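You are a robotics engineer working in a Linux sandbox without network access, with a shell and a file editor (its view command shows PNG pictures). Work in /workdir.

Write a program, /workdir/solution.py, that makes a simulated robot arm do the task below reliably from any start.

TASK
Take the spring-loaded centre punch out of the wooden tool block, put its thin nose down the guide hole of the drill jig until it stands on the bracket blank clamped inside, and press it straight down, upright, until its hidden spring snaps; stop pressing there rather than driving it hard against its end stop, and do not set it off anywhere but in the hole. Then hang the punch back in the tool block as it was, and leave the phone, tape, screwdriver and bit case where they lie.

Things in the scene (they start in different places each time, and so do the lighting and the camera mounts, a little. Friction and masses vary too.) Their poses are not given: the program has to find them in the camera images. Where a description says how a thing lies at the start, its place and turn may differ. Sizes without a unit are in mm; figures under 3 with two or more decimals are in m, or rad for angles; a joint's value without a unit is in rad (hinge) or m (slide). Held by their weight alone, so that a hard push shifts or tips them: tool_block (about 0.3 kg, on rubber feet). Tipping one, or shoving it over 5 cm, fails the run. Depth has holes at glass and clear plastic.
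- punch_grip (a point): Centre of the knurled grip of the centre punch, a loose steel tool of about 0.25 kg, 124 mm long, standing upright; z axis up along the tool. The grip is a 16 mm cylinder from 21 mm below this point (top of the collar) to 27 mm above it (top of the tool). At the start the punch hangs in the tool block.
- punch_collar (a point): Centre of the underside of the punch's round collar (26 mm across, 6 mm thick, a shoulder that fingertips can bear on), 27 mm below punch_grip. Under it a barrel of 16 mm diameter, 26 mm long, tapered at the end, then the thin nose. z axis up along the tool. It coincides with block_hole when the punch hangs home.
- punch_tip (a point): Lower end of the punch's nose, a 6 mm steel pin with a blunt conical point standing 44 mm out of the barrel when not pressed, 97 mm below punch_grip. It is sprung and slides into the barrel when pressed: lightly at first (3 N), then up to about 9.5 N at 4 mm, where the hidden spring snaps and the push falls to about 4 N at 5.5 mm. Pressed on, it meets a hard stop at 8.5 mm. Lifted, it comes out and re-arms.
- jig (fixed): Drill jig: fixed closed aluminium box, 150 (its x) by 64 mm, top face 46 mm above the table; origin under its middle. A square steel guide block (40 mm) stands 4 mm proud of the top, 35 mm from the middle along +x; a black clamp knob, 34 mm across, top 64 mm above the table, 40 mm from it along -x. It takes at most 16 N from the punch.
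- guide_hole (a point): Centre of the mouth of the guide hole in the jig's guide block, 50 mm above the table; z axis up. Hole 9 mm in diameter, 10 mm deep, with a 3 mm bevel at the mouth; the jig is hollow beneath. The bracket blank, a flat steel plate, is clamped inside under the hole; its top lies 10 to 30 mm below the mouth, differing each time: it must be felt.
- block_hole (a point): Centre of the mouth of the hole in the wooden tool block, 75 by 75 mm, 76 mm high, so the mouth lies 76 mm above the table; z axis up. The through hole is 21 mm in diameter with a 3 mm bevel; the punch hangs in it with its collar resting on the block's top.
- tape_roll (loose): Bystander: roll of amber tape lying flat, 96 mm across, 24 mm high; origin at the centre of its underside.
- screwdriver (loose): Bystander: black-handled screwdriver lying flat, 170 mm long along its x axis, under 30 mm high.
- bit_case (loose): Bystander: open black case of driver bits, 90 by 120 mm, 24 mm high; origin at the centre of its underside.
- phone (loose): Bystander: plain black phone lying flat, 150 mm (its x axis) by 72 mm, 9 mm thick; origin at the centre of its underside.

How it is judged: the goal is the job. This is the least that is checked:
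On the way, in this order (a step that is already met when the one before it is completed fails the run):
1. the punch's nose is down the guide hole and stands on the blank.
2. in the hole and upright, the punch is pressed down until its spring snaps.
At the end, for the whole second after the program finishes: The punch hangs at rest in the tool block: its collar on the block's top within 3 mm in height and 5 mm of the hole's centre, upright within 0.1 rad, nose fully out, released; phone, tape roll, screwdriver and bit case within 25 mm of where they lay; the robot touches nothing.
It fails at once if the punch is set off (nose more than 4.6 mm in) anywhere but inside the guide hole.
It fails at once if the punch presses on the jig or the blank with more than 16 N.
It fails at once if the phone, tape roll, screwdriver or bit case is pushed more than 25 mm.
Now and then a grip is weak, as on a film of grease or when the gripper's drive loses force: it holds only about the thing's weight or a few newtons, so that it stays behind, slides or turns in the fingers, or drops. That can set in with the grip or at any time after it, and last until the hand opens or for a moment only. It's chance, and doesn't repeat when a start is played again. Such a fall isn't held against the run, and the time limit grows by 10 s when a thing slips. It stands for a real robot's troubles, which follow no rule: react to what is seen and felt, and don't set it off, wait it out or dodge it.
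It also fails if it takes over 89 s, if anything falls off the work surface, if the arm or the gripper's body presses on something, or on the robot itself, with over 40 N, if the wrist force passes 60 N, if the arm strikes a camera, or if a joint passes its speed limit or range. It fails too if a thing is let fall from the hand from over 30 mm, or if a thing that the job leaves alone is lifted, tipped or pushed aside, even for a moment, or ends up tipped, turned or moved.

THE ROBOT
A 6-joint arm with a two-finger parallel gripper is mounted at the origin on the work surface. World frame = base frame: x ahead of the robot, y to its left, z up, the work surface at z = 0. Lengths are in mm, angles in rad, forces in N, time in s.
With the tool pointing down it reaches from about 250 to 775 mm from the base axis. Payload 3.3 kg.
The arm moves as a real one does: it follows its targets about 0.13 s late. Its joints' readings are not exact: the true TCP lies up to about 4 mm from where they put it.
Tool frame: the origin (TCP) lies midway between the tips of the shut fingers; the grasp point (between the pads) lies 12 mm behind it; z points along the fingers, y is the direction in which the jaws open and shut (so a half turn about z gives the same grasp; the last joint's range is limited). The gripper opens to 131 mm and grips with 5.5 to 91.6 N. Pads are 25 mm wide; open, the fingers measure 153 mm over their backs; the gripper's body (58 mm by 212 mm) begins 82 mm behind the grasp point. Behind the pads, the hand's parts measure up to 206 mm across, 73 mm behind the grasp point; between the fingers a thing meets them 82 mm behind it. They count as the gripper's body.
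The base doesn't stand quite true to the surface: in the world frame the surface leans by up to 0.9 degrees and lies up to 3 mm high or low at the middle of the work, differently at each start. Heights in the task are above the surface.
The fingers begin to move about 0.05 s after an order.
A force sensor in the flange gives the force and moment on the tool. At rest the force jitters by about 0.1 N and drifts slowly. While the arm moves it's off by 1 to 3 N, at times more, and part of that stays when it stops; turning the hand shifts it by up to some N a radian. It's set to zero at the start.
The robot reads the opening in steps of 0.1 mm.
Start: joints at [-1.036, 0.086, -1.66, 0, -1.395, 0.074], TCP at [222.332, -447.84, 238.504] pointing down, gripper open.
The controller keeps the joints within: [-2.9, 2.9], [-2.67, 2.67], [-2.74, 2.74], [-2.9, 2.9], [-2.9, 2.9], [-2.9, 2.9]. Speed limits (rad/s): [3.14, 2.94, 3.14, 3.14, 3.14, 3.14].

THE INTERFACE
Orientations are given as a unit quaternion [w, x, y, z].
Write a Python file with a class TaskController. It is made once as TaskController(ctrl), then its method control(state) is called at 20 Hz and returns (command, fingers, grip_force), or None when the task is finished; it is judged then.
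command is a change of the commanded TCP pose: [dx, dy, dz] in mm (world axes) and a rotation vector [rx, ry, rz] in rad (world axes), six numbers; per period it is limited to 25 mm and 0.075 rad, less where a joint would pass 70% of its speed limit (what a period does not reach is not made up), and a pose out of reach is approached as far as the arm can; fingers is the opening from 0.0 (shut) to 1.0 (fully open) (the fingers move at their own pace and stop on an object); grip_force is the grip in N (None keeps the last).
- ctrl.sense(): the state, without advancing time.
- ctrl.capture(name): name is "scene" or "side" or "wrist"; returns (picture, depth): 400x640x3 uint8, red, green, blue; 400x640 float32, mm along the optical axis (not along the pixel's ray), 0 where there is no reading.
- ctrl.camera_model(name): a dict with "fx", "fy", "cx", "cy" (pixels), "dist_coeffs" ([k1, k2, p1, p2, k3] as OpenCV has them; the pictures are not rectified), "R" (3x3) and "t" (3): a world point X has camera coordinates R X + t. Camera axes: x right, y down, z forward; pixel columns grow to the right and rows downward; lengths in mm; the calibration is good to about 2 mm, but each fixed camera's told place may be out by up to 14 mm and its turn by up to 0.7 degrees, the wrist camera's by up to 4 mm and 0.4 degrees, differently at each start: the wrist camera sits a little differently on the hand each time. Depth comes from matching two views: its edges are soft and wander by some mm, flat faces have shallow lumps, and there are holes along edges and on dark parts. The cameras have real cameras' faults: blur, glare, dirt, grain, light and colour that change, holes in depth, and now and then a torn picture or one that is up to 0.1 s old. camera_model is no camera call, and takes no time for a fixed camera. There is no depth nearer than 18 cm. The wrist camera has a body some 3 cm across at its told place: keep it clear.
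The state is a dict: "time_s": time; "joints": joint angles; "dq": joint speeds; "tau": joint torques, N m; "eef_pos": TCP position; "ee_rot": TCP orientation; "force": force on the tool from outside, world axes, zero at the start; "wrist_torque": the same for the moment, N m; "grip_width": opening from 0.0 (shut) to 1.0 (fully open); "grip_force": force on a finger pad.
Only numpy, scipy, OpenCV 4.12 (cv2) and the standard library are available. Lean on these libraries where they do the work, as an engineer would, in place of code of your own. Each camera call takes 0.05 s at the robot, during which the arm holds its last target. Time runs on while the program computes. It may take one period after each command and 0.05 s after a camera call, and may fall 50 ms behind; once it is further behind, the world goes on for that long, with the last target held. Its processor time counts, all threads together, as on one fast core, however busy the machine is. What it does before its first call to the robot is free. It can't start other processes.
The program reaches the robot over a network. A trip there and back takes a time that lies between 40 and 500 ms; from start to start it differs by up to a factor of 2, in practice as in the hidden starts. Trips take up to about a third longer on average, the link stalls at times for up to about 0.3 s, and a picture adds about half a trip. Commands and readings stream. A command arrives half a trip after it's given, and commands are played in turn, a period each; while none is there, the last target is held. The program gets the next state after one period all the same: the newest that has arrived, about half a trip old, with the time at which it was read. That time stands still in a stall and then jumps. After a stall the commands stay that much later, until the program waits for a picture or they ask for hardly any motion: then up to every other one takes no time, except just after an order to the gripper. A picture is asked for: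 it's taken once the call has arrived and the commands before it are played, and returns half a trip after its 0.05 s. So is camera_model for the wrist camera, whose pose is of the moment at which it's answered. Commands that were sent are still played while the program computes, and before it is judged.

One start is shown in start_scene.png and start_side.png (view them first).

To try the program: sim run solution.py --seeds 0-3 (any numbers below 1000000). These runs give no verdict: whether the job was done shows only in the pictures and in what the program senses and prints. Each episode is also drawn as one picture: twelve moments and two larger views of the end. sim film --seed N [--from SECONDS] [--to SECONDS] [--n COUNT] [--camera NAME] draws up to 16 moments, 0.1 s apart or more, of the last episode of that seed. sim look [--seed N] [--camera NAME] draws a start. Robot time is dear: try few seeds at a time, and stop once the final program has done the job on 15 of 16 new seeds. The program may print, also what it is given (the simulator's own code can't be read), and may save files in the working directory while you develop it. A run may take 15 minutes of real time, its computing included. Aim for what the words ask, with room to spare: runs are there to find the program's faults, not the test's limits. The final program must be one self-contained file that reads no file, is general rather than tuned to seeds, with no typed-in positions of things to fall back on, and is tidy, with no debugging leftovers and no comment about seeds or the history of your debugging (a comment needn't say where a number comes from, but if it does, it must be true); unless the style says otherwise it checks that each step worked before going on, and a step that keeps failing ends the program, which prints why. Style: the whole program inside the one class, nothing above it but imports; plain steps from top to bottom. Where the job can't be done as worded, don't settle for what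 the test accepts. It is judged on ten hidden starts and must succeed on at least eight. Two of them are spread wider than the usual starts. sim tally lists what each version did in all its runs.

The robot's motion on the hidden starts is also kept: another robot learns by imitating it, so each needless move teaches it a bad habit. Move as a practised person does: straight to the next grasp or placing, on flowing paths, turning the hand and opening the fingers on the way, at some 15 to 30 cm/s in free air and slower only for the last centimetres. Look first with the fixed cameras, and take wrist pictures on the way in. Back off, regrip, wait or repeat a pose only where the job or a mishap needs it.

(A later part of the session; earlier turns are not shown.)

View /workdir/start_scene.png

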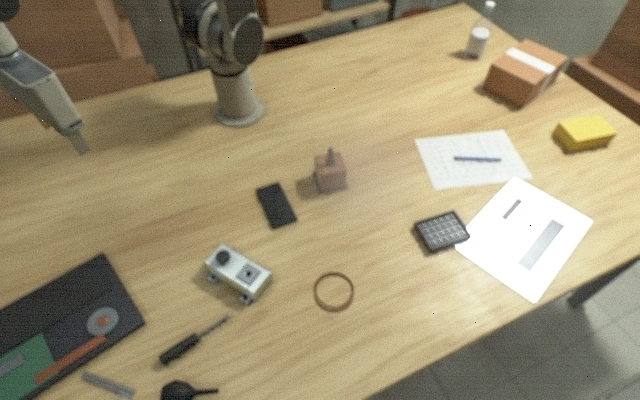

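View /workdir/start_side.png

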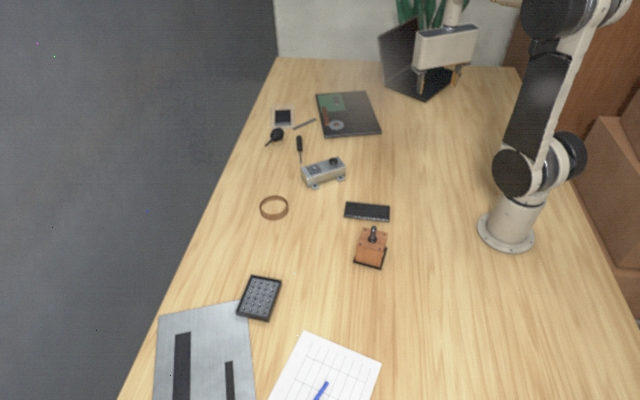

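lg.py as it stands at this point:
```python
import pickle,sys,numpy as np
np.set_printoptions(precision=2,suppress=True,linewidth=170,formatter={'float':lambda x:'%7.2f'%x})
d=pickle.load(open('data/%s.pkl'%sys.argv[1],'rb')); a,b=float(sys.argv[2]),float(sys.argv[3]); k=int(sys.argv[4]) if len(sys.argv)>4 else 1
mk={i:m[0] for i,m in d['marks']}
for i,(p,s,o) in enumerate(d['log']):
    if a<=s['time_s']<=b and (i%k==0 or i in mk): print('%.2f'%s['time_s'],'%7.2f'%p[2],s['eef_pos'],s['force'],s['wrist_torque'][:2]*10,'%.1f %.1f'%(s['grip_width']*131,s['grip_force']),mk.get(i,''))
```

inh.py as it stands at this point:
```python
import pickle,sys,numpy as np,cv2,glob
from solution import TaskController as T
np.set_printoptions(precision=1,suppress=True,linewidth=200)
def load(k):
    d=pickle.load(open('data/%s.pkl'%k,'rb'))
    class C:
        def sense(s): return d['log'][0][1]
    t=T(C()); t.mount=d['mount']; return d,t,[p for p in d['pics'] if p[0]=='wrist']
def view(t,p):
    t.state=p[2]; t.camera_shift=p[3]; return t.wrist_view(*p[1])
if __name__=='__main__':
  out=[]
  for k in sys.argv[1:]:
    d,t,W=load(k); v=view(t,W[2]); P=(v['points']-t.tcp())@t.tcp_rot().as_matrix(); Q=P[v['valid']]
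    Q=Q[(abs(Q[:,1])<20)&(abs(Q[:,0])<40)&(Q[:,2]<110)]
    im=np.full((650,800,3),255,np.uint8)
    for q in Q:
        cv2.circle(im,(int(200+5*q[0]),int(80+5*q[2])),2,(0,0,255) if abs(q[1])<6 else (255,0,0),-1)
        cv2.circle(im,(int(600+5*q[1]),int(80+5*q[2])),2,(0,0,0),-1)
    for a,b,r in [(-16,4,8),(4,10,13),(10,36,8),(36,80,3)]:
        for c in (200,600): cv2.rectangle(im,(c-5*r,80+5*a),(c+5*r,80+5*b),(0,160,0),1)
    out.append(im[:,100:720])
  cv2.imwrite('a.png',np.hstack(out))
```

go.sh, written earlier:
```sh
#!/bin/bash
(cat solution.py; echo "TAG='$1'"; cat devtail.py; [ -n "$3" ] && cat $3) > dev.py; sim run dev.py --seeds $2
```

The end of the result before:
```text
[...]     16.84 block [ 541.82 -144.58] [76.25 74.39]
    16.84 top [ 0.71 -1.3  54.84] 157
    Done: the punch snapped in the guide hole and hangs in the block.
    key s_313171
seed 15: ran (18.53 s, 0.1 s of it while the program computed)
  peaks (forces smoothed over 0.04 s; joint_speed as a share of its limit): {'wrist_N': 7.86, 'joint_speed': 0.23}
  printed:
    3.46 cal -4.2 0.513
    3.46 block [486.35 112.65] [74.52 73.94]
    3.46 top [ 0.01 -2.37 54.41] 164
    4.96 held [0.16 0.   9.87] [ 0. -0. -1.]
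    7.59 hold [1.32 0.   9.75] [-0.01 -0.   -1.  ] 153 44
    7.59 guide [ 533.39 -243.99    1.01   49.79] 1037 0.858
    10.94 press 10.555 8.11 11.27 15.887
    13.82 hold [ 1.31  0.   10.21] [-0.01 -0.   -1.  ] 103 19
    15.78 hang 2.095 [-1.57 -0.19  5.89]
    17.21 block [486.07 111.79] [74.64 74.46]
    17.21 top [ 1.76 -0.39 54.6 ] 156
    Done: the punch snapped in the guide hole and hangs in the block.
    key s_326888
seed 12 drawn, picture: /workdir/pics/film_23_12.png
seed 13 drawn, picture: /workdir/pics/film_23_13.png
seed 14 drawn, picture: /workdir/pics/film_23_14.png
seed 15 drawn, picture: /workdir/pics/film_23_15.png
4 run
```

```bash
cd /workdir; python3 lg.py s_313171 2.2 17 3 | cut -c1-75,93-; cat > inj.py <<'E'

_Rec2 = TaskController
class TaskController(_Rec2):
    """dev only: opens the fingers behind the program's back"""
    fired=0; n=0
    def survey(s):
        super().survey(); s.mode=MODES[int(abs(s.rec['models']['scene']['t'][1])*1000)%len(MODES)]; print('MODE',s.mode)
    def command(s,shift,turn):
        c,f,g=super().command(shift,turn)
        if s.held is not None and s.fired==0:
            db,dh=s.apart(s.pos,s.block),s.apart(s.pos,s.hole)
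            if s.mode=='mid' and db>110: s.fired=1
            if s.mode=='back' and s.marked and dh>60: s.fired=1
            if s.mode=='nearjig' and dh<50: s.fired=1
            if s.mode=='stay' and s.pos[2]>s.block[2]+20: s.fired=1
            if s.mode=='jig' and s.marked: s.fired=1
        if s.fired==1:
            s.n+=1
            if s.n<={'stay':16,'jig':24}.get(s.mode,7): f=17.5/131
            else: s.fired=2
        return c,f,g
E
(cat inj.py; echo "MODES=['mid']") > i1.py; ./go.sh d 16-18 i1.py | cut -c1-150
```

```text
2.27  161.24 [ 508.72 -139.01  167.26] [   0.65    1.58   -0.09] [   0.58  
2.42  161.02 [ 524.05 -123.69  163.31] [   0.11    1.30   -0.35] [   0.63  
2.58  161.02 [ 529.65 -119.13  161.77] [   0.52    0.16    0.06] [   0.18  
2.62  161.23 [ 530.05 -118.95  161.69] [  -0.00    0.16   -0.06] [   0.23  top
2.90  158.22 [ 530.92 -119.04  161.75] [  -0.35    0.14   -0.17] [   0.04  
3.05  147.09 [ 532.78 -119.74  160.32] [  -1.30    0.86   -0.47] [   0.83  
3.20  124.93 [ 538.20 -131.36  153.13] [   0.41    0.93    0.49] [   0.09  
3.35  103.52 [ 543.93 -143.46  137.58] [   0.65   -1.15    1.29] [  -0.51  
3.50   92.62 [ 544.50 -145.30  115.60] [   1.37   -0.30   -0.05] [   0.05  
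3.65   89.17 [ 542.92 -145.23   98.75] [  -0.85    0.79   -1.63] [   0.06  
3.80   89.17 [ 542.53 -145.31   90.76] [   0.56    0.04   -0.47] [   0.30  
3.95   89.17 [ 542.67 -145.36   89.48] [  -0.12    0.34    0.04] [   0.06  
4.10   89.17 [ 542.60 -145.36   89.30] [   0.10    0.60    0.40] [   0.29  
4.25   90.49 [ 542.27 -145.72   89.08] [   0.30   -0.05   -0.76] [  -0.16   held
4.40  101.36 [ 542.04 -145.66   88.84] [   0.33    0.17   -1.21] [   0.53   
4.55  115.03 [ 540.04 -145.27   89.80] [   0.18    0.42   -3.92] [   0.23   
4.70  138.68 [ 539.87 -145.26  103.42] [  -0.40   -0.09   -2.96] [   0.09   
4.85  175.32 [ 541.01 -145.51  123.76] [  -0.22    0.21   -3.13] [   0.22   
5.00  200.04 [ 540.61 -145.44  153.97] [  -1.32   -0.25   -3.24] [   0.20   
5.15  206.55 [ 542.10 -143.99  187.18] [   0.49   -1.57   -0.91] [  -1.19   
5.30  203.70 [ 546.72 -127.70  203.90] [  -1.39   -1.77   -2.37] [  -1.33   
5.45  200.74 [ 555.51  -94.72  207.36] [  -2.20   -2.08   -1.80] [  -0.38   
5.60  197.79 [ 566.17  -54.76  205.44] [   1.20   -1.07   -2.97] [   0.16   
5.75  194.83 [ 577.30  -14.06  202.28] [   0.07    0.54   -1.37] [   0.03   
5.90  191.87 [ 589.14   26.67  199.40] [   0.13    0.82   -4.32] [   0.12   
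6.05  188.92 [ 600.34   67.20  196.51] [   0.19   -1.63   -1.50] [   0.12   
6.20  185.96 [ 611.67  107.40  193.70] [   1.43    1.27   -2.78] [   0.20   
6.35  183.00 [ 623.02  147.69  190.88] [  -2.44    0.31   -1.92] [   0.25   
6.50  180.30 [ 634.34  188.01  188.08] [   0.17   -0.07   -1.93] [  -0.19   
6.65  178.63 [ 645.48  227.56  185.23] [   1.76    1.04   -1.73] [   0.72   
6.80  178.08 [ 653.98  258.62  182.29] [   0.95    0.53   -3.83] [   1.45   
6.95  178.08 [ 658.32  274.46  180.37] [  -0.17    1.34   -2.92] [   1.27   
7.10  177.69 [ 659.16  277.11  179.03] [  -0.04    0.21   -2.33] [   0.41   guide
7.38  167.11 [ 659.44  277.09  178.23] [  -0.10   -0.03   -1.82] [   0.21   
7.53  150.86 [ 660.41  277.47  174.97] [  -0.29    0.28   -0.32] [   0.30   
7.68  140.75 [ 662.01  274.13  159.29] [  -0.03    0.39   -1.93] [   0.21   
7.83  135.86 [ 662.76  269.39  143.40] [  -0.30    0.31   -2.80] [   0.04   
7.98  134.91 [ 663.88  268.36  136.93] [   0.93    0.31   -2.21] [   0.08   
8.13  134.36 [ 664.23  268.22  134.51] [  -0.00    0.73   -1.99] [   0.38   
8.28  132.71 [ 664.41  268.20  134.20] [  -0.05    0.39   -1.68] [   0.35   
8.43  131.06 [ 664.47  268.14  132.92] [  -0.09    0.07   -1.61] [   0.35   
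8.58  129.41 [ 664.31  268.00  130.91] [   0.21    0.04   -2.48] [   0.26   
8.73  127.76 [ 664.33  268.00  129.20] [   0.25    0.43   -1.75] [   0.21   
8.88  126.11 [ 664.38  268.00  127.59] [  -0.03    0.20   -1.82] [   0.15   
9.03  124.46 [ 664.39  267.99  125.95] [  -0.04    0.31   -2.11] [   0.06   
9.18  122.56 [ 664.42  267.97  124.31] [  -0.05    0.34   -1.83] [   0.26   
9.33  120.16 [ 664.46  267.99  122.64] [  -0.23   -0.10   -1.81] [   0.31   
9.48  117.76 [ 664.50  267.99  120.42] [   0.15    0.46   -1.49] [   0.37   
9.63  115.36 [ 664.48  267.94  117.96] [   0.04    0.45   -1.60] [   0.42   
9.78  113.76 [ 664.52  267.92  115.58] [  -0.80   -0.15   -0.13] [   0.03   
9.93  112.60 [ 664.67  267.97  113.87] [  -0.80   -0.16    1.01] [  -0.64   
10.08  111.40 [ 664.75  268.01  112.85] [  -1.03   -0.39    4.70] [  -1.42 7 
10.23  110.58 [ 664.91  267.96  112.18] [  -2.25   -0.43    7.57] [  -1.66 7 
10.38  109.81 [ 664.96  267.99  111.41] [  -2.51   -0.95    8.21] [  -2.26 7 
10.53  110.48 [ 664.91  267.99  110.36] [  -1.31   -0.47    4.88] [  -1.34 7 press
10.68  117.25 [ 664.83  267.92  108.96] [  -0.81    0.03    3.21] [  -0.53 7 
10.83  124.75 [ 664.59  267.83  109.01] [   1.59    0.90    1.96] [   2.02 7 
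10.98  133.77 [ 663.28  267.16  114.03] [   0.98    0.75   -0.74] [  -0.41 7 
11.13  155.95 [ 663.47  267.28  124.24] [   0.04    0.71   -1.96] [   0.18 7 
11.28  188.74 [ 663.38  267.18  140.31] [   0.19   -0.76   -3.75] [   0.01 7 
11.43  206.28 [ 663.61  267.24  169.47] [  -0.12    1.86   -1.59] [   0.49 7 
11.58  208.44 [ 662.27  260.79  196.69] [   1.09    2.34   -2.70] [   1.54 7 
11.73  207.95 [ 654.97  236.63  209.04] [  -0.27    0.72   -0.68] [   0.96 7 
11.88  207.47 [ 642.71  198.83  209.49] [   0.41    2.65   -3.69] [   0.34 7 
12.03  206.98 [ 630.71  158.43  209.54] [  -1.09    0.38   -1.45] [   0.27 7 
12.18  206.49 [ 618.77  118.04  209.21] [   0.35    0.38   -3.03] [   0.22 7 
12.33  206.01 [ 606.78   77.63  208.73] [   0.56    0.75   -1.92] [   0.06 7 
12.48  205.52 [ 594.72   37.53  208.23] [  -0.87   -0.16   -2.93] [   0.19 7 
12.63  205.03 [ 582.66   -2.63  207.74] [  -0.64    0.18   -0.96] [   0.46 7 
12.78  204.56 [ 570.62  -42.80  207.25] [   1.26    1.64   -1.26] [   0.29 7 
12.93  204.22 [ 558.58  -82.80  206.76] [  -0.83    0.40   -2.44] [  -0.14 7 
13.08  204.08 [ 548.07 -117.41  206.40] [  -0.24   -0.48   -2.95] [  -0.92 7 
13.23  204.06 [ 542.18 -138.13  205.63] [   0.31   -0.54   -2.27] [  -1.11 7 
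13.38  204.06 [ 540.41 -144.03  204.35] [  -0.29    0.30   -2.14] [  -0.26 7 
13.43  202.70 [ 540.35 -144.23  204.15] [  -0.32    0.02   -2.25] [   0.05 7 hold
13.66  196.64 [ 540.52 -144.11  203.83] [  -0.21    0.36   -2.23] [   0.06 7 
13.81  174.79 [ 541.05 -144.64  201.78] [   0.18    0.29   -1.23] [   0.13 7 
13.96  145.91 [ 541.34 -145.70  187.94] [   0.92    0.15   -0.89] [   0.30 7 
14.11  122.78 [ 540.89 -146.11  161.25] [   0.38    0.62   -2.54] [   0.02 7 
14.26  110.55 [ 540.39 -146.06  133.81] [   1.14    0.93   -2.48] [   0.21 7 
14.41   99.00 [ 540.48 -146.15  116.18] [   0.28    0.10   -2.07] [   0.29 7 
14.56   92.07 [ 541.74 -146.45  105.01] [  -0.51   -0.31   -2.82] [   0.03 7 
14.71   92.07 [ 541.47 -146.40   94.59] [  -0.66   -0.63   -2.18] [   0.13 7 
14.86   91.75 [ 541.35 -146.39   91.24] [   0.00    0.13   -2.46] [   0.12 7 
15.01   90.77 [ 541.73 -146.45   91.25] [  -0.17    0.08   -1.75] [   0.16 7 
15.16   89.80 [ 542.05 -146.52   91.00] [  -0.15   -0.24   -1.55] [   0.06 7 
15.31   88.83 [ 541.71 -146.43   89.59] [   0.43    0.27   -2.45] [   0.29 7 
15.41   88.50 [ 541.65 -146.44   88.80] [  -0.31    0.10    0.73] [   0.55 7 hang
15.46   88.50 [ 541.69 -146.46   88.70] [  -1.31    0.77    5.65] [   1.16 7 
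15.61   88.50 [ 542.13 -146.55   88.19] [   0.10    0.35    0.39] [   0.06  
15.76   95.70 [ 541.74 -146.46   87.52] [  -0.13    0.41   -0.08] [   0.26  
15.91  117.23 [ 541.48 -146.41   87.55] [   0.75   -0.21   -0.61] [  -0.07  
16.06  147.56 [ 537.89 -145.74   98.35] [  -1.35    0.00   -1.92] [  -0.00  
16.21  163.35 [ 540.14 -146.01  127.95] [   0.76    0.36   -0.66] [   0.19  
16.36  164.19 [ 539.55 -145.47  153.26] [   0.34   -0.00    0.62] [  -0.83  
16.51  164.19 [ 537.46 -136.52  164.12] [   0.16    0.41    0.59] [   0.37  
16.66  164.19 [ 533.48 -129.40  163.76] [   0.03    0.76   -0.40] [   0.46  
16.71  163.18 [ 533.03 -128.73  163.34] [   0.48    0.51   -0.21] [   0.26  top
seed 16: ran (29.32 s, 2.49 s of it while the program computed)
  peaks (forces smoothed over 0.04 s; joint_speed as a share of its limit): {'wrist_N': 3.82, 'joint_speed': 0.23}
  printed:
    MODE mid
    2.89 cal 0.0 0.115
    2.89 block [461.34 -82.82] [75.52 74.21]
    2.89 top [ 1.93 -0.51 54.66] 159
    4.29 held [-0.27  0.   10.02] [ 0. -0. -1.]
    Mishap at 6.0 s: the punch slipped out of the fingers
    7.75 cand 0.535 [414.57 -64.63  17.17] [0.94 0.34 0.  ] 127
    7.75 cand 0.467 [462.91 -50.26  18.91] [-0.98 -0.21 -0.04] 229
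    9.17 cand 0.713 [558.72  86.32  17.68] [ 0.61  0.79 -0.08] 588
    9.17 cand 0.425 [406.44 -72.5   19.98] [-0.75 -0.65 -0.11] 120
    10.87 cand 0.651 [604.17 126.78  20.66] [ 0.97 -0.21 -0.07] 241
    10.87 cand 0.548 [450.75 -39.56  20.91] [ 0.99  0.14 -0.  ] 279
    10.87 cand 0.449 [462.9  -43.99  20.69] [-0.99 -0.1  -0.01] 403
    10.87 cand 0.408 [442.43 -58.64  19.55] [ 1.   -0.09 -0.02] 309
    12.12 cand 0.738 [560.28  87.29  18.3 ] [ 0.6   0.79 -0.1 ] 843
    12.12 cand 0.528 [640.43 138.19  31.97] [0.52 0.58 0.63] 127
    12.12 cand 0.507 [584.13 130.25  27.36] [-0.33  0.94  0.01] 140
    13.29 cand 0.596 [565.37 145.51  19.64] [-0.97  0.23 -0.09] 240
    13.29 cand 0.458 [463.88 -50.95  17.67] [-0.97 -0.23 -0.11] 472
    13.29 cand 0.405 [444.61 -54.01  18.4 ] [0.97 0.23 0.  ] 482
    13.29 cand 0.316 [448.   -58.92  19.05] [ 0.92 -0.38 -0.04] 269
    Mishap at 13.3 s: the lying punch is not where it was seen
    14.70 cand 0.544 [408.19 -63.98  19.98] [ 0.97  0.24 -0.06] 114
    14.70 cand 0.463 [526.69 153.16  18.09] [ 0.99 -0.17  0.01] 136
    16.01 cand 0.708 [558.85  86.5   17.62] [ 0.61  0.79 -0.08] 609
    16.01 cand 0.422 [414.47 -65.21  15.65] [-0.88 -0.45 -0.14] 199
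    17.51 cand 0.614 [562.67 146.52  19.59] [-0.97  0.23 -0.07] 215
    17.51 cand 0.464 [462.94 -44.24  20.73] [-1.   -0.08 -0.02] 429
    17.51 cand 0.366 [468.94 -61.25  20.05] [-1.    0.02 -0.06] 279
    18.65 cand 0.752 [530.9  147.14   5.95] [0.33 0.29 0.9 ] 105
    18.65 cand 0.571 [511.07 157.7  -32.74] [ 0.35 -0.31  0.88] 119
    19.67 cand 0.803 [560.51  86.91  17.91] [ 0.59  0.8  -0.1 ] 943
    19.67 cand 0.585 [563.78  91.86  17.89] [-0.57 -0.82  0.01] 906
    19.67 cand 0.505 [549.72 146.95  18.63] [-0.96  0.28 -0.07] 194
    19.67 cand 0.417 [517.02 171.94  17.45] [-0.2   0.98  0.07] 103
    20.90 cand 0.551 [613.08 136.18  19.33] [ 0.99 -0.1  -0.08] 227
    20.90 cand 0.506 [438.06 -57.72  20.3 ] [ 0.95  0.3  -0.04] 362
    20.90 cand 0.405 [445.32 -59.15  20.21] [ 0.98 -0.2  -0.01] 304
    20.90 cand 0.376 [468.73 -59.88  21.45] [-1.    0.07 -0.05] 295
    Mishap at 20.9 s: the lying punch is not where it was seen
    22.31 cand 0.542 [462.76 -49.35  22.05] [-0.97 -0.23 -0.07] 166
    22.31 cand 0.484 [486.36 -62.37  19.36] [ 0.31 -0.95 -0.03] 258
    23.61 cand 0.736 [559.26  86.71  17.56] [ 0.61  0.78 -0.09] 557
    25.25 cand 0.718 [524.47 148.98  18.44] [-0.15 -0.99  0.06] 131
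    25.25 cand 0.471 [463.59 -50.63  19.99] [-0.97 -0.25 -0.04] 433
    25.25 cand 0.353 [442.81 -58.9   20.54] [ 0.99 -0.09 -0.04] 329
    25.25 cand 0.332 [445.23 -60.08  20.52] [ 0.98 -0.17 -0.03] 187
    26.50 cand 0.82 [560.43  86.87  18.25] [ 0.59  0.8  -0.1 ] 888
    26.50 cand 0.586 [564.21  92.12  17.8 ] [-0.58 -0.81  0.02] 846
    26.50 cand 0.539 [544.76 148.5   19.31] [-0.97  0.23 -0.04] 180
    27.76 cand 0.731 [560.28  87.31  18.35] [ 0.6  0.8 -0.1] 851
    27.76 cand 0.443 [520.82 183.79  26.01] [ 0.15 -0.98 -0.13] 131
    27.76 cand 0.421 [462.81 -44.19  21.27] [-1.   -0.05 -0.04] 380
    27.76 cand 0.311 [469.91 -61.12  20.76] [-0.99  0.1  -0.06] 286
    Stopped: the dropped punch lies where the hand cannot get at it
    key d_321510
seed 17: ran (43.09 s, 0.51 s of it while the program computed)
  peaks (forces smoothed over 0.04 s; joint_speed as a share of its limit): {'wrist_N': 9.08, 'joint_speed': 0.38}
  printed:
    MODE mid
    3.92 cal -0.9 0.781
    3.92 block [539.72 211.47] [74.24 73.68]
    3.92 top [ 0.15 -1.98 54.84] 173
    5.36 held [0.08 0.   9.7 ] [ 0.  0. -1.]
    Mishap at 7.3 s: the punch slipped out of the fingers
    9.31 cand 0.748 [552.02  14.87  16.52] [ 0.09 -0.99  0.09] 456
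    9.31 cand 0.504 [ 451.27 -211.98   11.57] [0.32 0.94 0.07] 115
    10.60 cand 0.852 [552.34  14.04  16.94] [ 0.1  -0.99  0.1 ] 573
    10.60 cand 0.682 [555.02 -12.29  19.64] [-0.1   0.99 -0.1 ] 648
    10.60 cand 0.62 [554.82 -11.36  19.51] [-0.08  0.99 -0.09] 723
    10.60 cand 0.513 [546.67  31.61  20.07] [-0.18  0.98 -0.12] 675
    10.60 cand 0.465 [551.96  10.86  19.7 ] [ 0.89 -0.45 -0.09] 316
    10.60 cand 0.455 [552.59 -15.01  18.03] [0.1  0.99 0.06] 813
    10.60 cand 0.43 [548.36 -37.58  20.77] [-0.31 -0.95 -0.04] 1087
    10.60 lying [552.34  14.04  16.94] [ 0.1  -0.99  0.1 ] [554.89 -11.69  18.69] [[ 0.08 -0.99 -0.06]
     [-0.76 -0.1   0.64]
     [-0.64 -0.   -0.77]]
    14.66 held [-19.34  -0.    17.33] [ 0.69  0.   -0.72]
    Mishap at 19.4 s: the wrist camera cannot make out the guide block
    23.94 hang 0.908 [-0.76 -0.03  3.97]
    26.23 block [540.35 210.47] [74.87 74.19]
    26.23 top [ 0.69 -3.52 54.37] 138
    27.69 held [-0.5   0.   10.55] [-0. -0. -1.]
    30.64 hold [ 2.01  0.   10.79] [ 0.02 -0.   -1.  ] 136 46
    30.64 guide [ 562.45 -210.04    1.39   49.97] 985 0.871
    32.24 blocked 6.744 [0.25 0.37 2.85]
    32.54 blocked 3.73 [-0.24  2.17  1.56]
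    32.58 blocked 3.34 [-0.97  2.1   1.84]
    32.63 blocked 2.848 [-0.54  2.51  2.05]
    32.68 blocked 2.346 [-0.49  2.6   1.79]
    32.73 blocked 1.9 [-0.21  2.95  0.81]
    32.78 blocked 1.589 [-0.    3.02  0.86]
    32.83 blocked 1.395 [0.06 2.85 0.48]
    32.88 blocked 1.237 [0.05 2.79 0.62]
    32.93 blocked 1.102 [0.31 2.53 0.75]
    34.53 press 10.632 6.493 9.981 15.023
    37.93 hold [ 2.01  0.   10.59] [ 0.01 -0.   -1.  ] 120 43
    40.19 hang 2.032 [-0.84 -0.74  4.52]
    41.70 block [539.96 209.66] [74.52 74.16]
    41.70 top [ 0.85  0.13 55.24] 169
    Done: the punch snapped in the guide hole and hangs in the block.
    key d_302885
seed 18: ran (49.09 s, 0.47 s of it while the program computed)
  peaks (forces smoothed over 0.04 s; joint_speed as a share of its limit): {'wrist_N': 8.31, 'joint_speed': 0.47}
  printed:
    MODE mid
    3.23 cal 0.5 0.488
    3.23 block [ 610.69 -205.04] [74.81 74.23]
    3.23 top [ 0.62 -1.54 54.36] 171
    4.78 held [-0.42  0.   10.72] [ 0. -0. -1.]
    Mishap at 6.6 s: the punch slipped out of the fingers
    8.21 cand 0.82 [615.44  26.62  18.7 ] [ 0.57  0.82 -0.08] 411
    9.64 cand 0.856 [614.76  25.86  19.59] [ 0.57  0.82 -0.09] 709
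    9.64 cand 0.588 [618.73  30.89  19.52] [-0.62 -0.79  0.01] 687
    9.64 cand 0.524 [616.54 114.33  19.77] [ 0.86 -0.51  0.04] 206
    9.64 cand 0.478 [642.43  61.05  29.91] [ 0.56  0.81 -0.16] 209
    9.64 cand 0.466 [625.19  92.66  22.69] [ 0.8  -0.59  0.1 ] 238
    9.64 cand 0.388 [616.83 114.36  22.19] [-0.34  0.94  0.01] 338
    9.64 lying [614.76  25.86  19.59] [ 0.57  0.82 -0.09] [629.5   47.15  14.52] [[ 0.49  0.82 -0.28]
     [ 0.71 -0.57 -0.41]
     [-0.5   0.   -0.87]]
    16.38 held [-25.29   0.     7.56] [ 0.91  0.   -0.42]
    25.52 blocked 12.909 [-1.1  -0.69  1.79]
    25.57 blocked 12.286 [-0.93 -1.13  2.23]
    25.62 blocked 11.635 [-1.07 -1.4   2.48]
    25.68 blocked 11.065 [-0.98 -1.15  3.08]
    25.73 blocked 10.607 [-0.96 -1.45  2.95]
    25.77 blocked 10.418 [-1.07 -1.71  3.54]
    25.82 blocked 10.327 [-0.98 -2.01  3.38]
    25.88 blocked 10.264 [-0.71 -1.85  3.36]
    25.93 blocked 10.206 [-0.91 -2.08  3.04]
    25.98 blocked 10.081 [-0.93 -1.66  3.31]
    26.03 blocked 9.92 [-0.96 -2.04  3.27]
    26.08 blocked 9.741 [-1.02 -1.89  3.04]
    26.12 blocked 9.614 [-1.02 -2.07  3.1 ]
    26.18 blocked 9.441 [-1.17 -2.18  3.3 ]
    26.23 blocked 9.245 [-0.67 -1.61  3.38]
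    26.28 blocked 9.064 [-1.38 -1.3   2.96]
    26.32 blocked 8.858 [-0.74 -1.03  2.31]
    29.18 hang 0.665 [-0.56 -0.6   2.66]
    33.52 block [ 608.36 -205.9 ] [74.86 74.39]
    33.52 top [ 0.85  1.93 54.44] 169
    34.92 held [-0.35  0.   10.12] [-0.  0. -1.]
    37.58 hold [-0.65  0.   10.1 ] [ 0.01 -0.   -1.  ] 120 47
    37.58 guide [710.1   87.83   1.06  49.83] 1038 0.84
    41.08 press 10.811 7.782 12.776 17.51
    44.23 hold [-0.38  0.   10.23] [ 0.01 -0.   -1.  ] 159 56
    46.17 hang 2.001 [-0.52  0.01  3.66]
    47.71 block [ 606.91 -205.31] [75.68 74.63]
    47.71 top [ 1.56  0.27 54.7 ] 167
    Done: the punch snapped in the guide hole and hangs in the block.
    key d_291444
seed 16 drawn, picture: /workdir/pics/film_26_16.png
seed 17 drawn, picture: /workdir/pics/film_26_17.png
seed 18 drawn, picture: /workdir/pics/film_26_18.png
3 run
```

View /workdir/pics/film_26_16.png

View /workdir/pics/film_26_18.png

```bash
cd /workdir; cat > w.py <<'E'
from inh import *
rows=[]
for a in sys.argv[1:]:
    k,i=a.split(':'); d,t,W=load(k); v=view(t,W[int(i)]); h=cv2.applyColorMap(np.clip((v['points'][...,2]+10)*3,0,255).astype(np.uint8),cv2.COLORMAP_TURBO); h[~v['valid']]=0
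    rows.append(cv2.resize(np.hstack([v['picture'][70:270,167:467,::-1],h[70:270,167:467]]),None,fx=2.5,fy=2.5))
cv2.imwrite('a.png',np.vstack(rows))
E
python3 w.py d_321510:0 d_321510:1 d_321510:4 d_302885:2; python3 lg.py d_291444 12 16.5 4 | cut -c1-75
```

View /workdir/a.png

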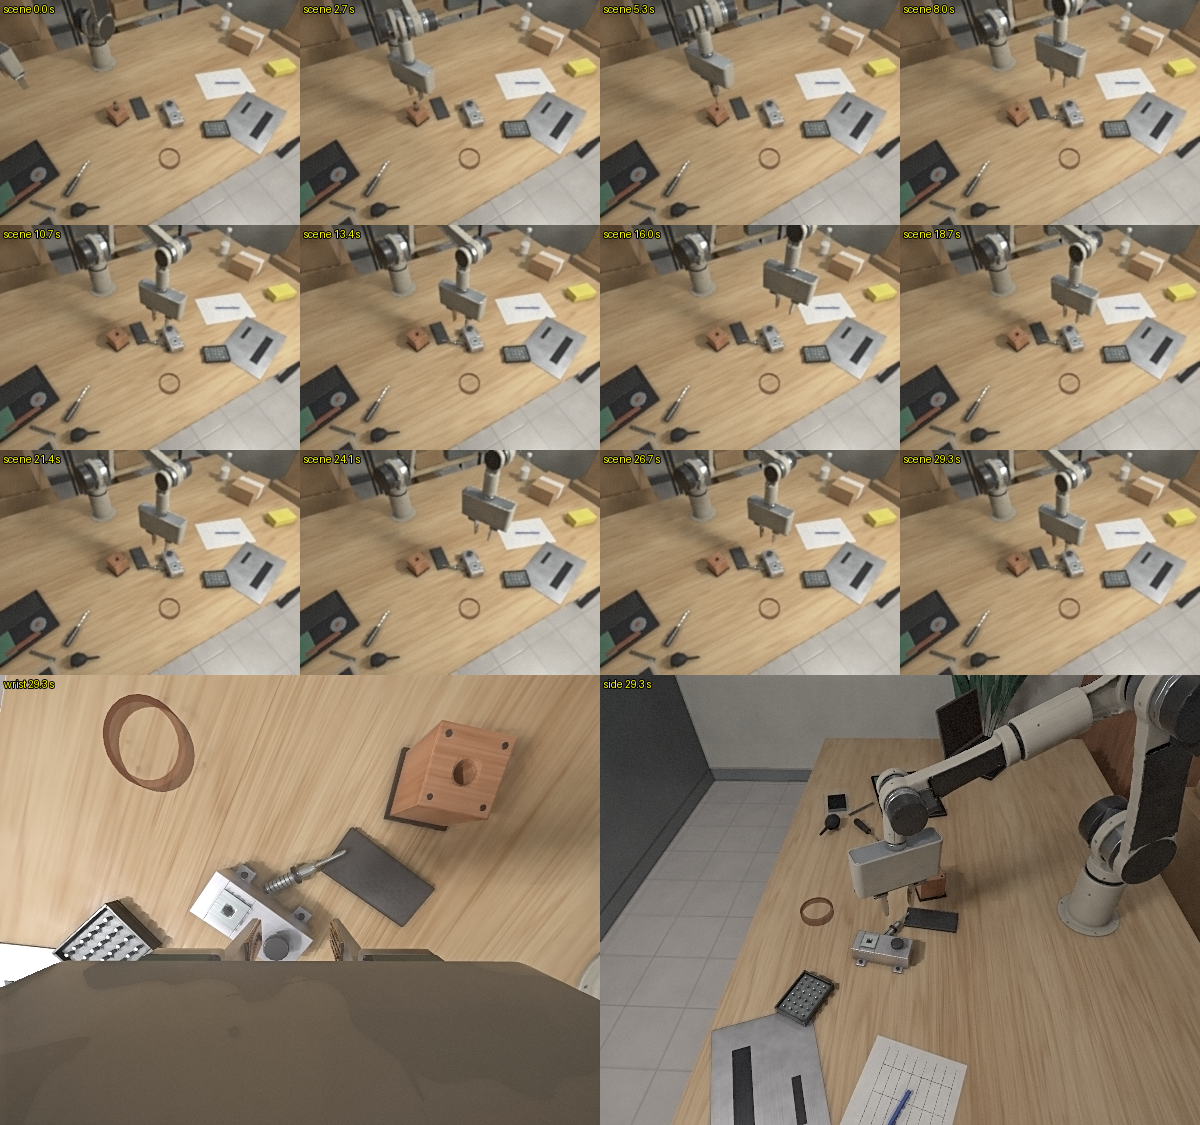

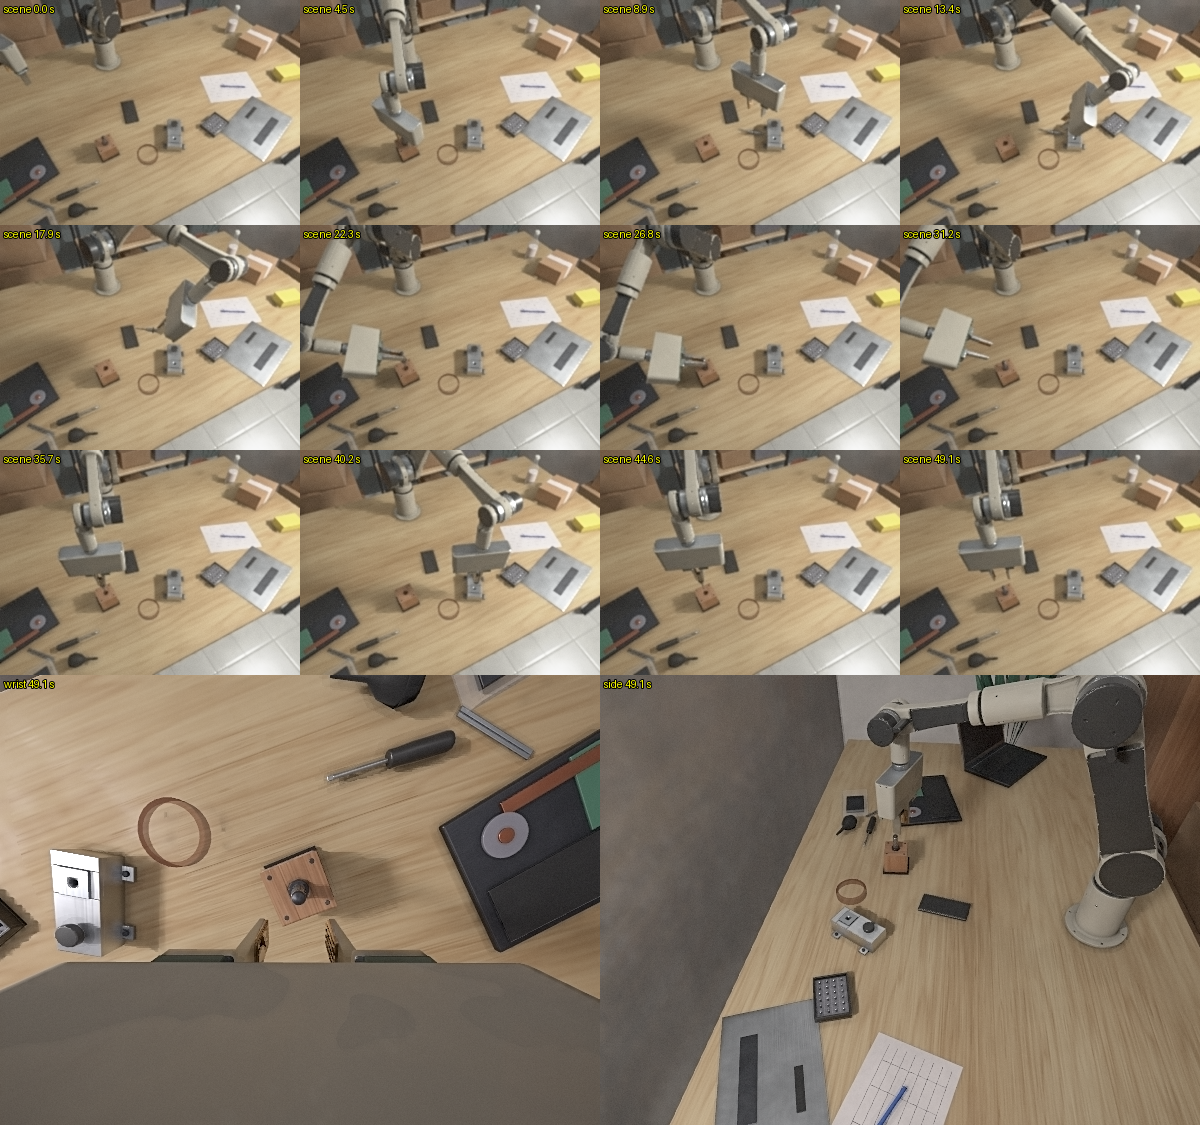

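```text
12.18  126.19 [ 631.46   60.45  126.30] [   0.87   -4.62    0.72] [   4.41 
12.38  125.83 [ 633.86   60.61  125.67] [   0.72   -5.15    0.78] [   4.87 
12.57  125.67 [ 635.82   60.79  125.55] [   1.27   -5.49    0.41] [   5.31 
12.78  125.50 [ 637.61   61.19  127.75] [   2.29   -5.52    1.35] [   5.65 
12.98  112.29 [ 637.42   60.25  126.57] [   2.00   -5.41    1.99] [   5.67 
13.18   88.80 [ 638.31   60.30  118.53] [   2.80   -5.88    2.20] [   5.65 
13.38   65.29 [ 638.70   60.82   95.88] [   2.08   -5.35    1.81] [   5.91 
13.58   42.38 [ 639.78   61.60   71.60] [   2.88   -5.06    2.07] [   5.77 
13.78   28.61 [ 638.05   61.29   49.02] [   1.94   -5.45    2.50] [   5.86 
13.97   22.18 [ 632.08   56.08   30.35] [   2.40   -5.10    1.21] [   6.03 
14.18   20.52 [ 629.07   50.50   21.14] [   2.25   -5.90    1.20] [   6.00 
14.38   20.52 [ 628.25   47.63   18.98] [   2.10   -5.56    1.96] [   5.82 
14.57   19.22 [ 629.03   47.53   20.02] [   2.22   -5.29    1.51] [   5.86 
14.78   18.44 [ 629.21   47.53   19.73] [   2.06   -5.31    1.38] [   5.81 
14.97   18.15 [ 629.45   47.56   19.45] [   2.02   -5.58    1.20] [   5.83 
15.18   18.05 [ 629.61   47.63   19.36] [   2.16   -5.42    1.56] [   5.76 
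15.38   17.80 [ 629.56   47.56   19.11] [   1.95   -5.95    1.53] [   5.86 
15.57   16.65 [ 629.15   47.47   17.94] [   2.44   -5.43    1.56] [   5.88 
15.78   15.45 [ 629.15   47.44   16.72] [   2.24   -5.25    1.43] [   5.71 
15.97   14.20 [ 628.95   47.12   15.43] [   2.16   -5.41    1.67] [   5.87 
16.18   13.88 [ 629.04   47.16   14.21] [   2.55   -5.05    1.73] [   6.01 
16.38   15.18 [ 629.12   47.16   13.49] [   2.45   -5.22    2.27] [   6.44 
Traceback (most recent call last):
  File "/workdir/w.py", line 4, in <module>
    k,i=a.split(':'); d,t,W=load(k); v=view(t,W[int(i)]); h=cv2.applyColorMap(np.clip((v['points'][...,2]+10)*3,0,255).astype(np.uint8),cv2.COLORMAP_TURBO); h[~v['valid']]=0
                            ~~~~^^^
  File "/workdir/inh.py", line 8, in load
    t=T(C()); t.mount=d['mount']; return d,t,[p for p in d['pics'] if p[0]=='wrist']
  File "/workdir/solution.py", line 46, in __init__
    model = ctrl.camera_model("wrist")
            ^^^^^^^^^^^^^^^^^
AttributeError: 'C' object has no attribute 'camera_model'
```

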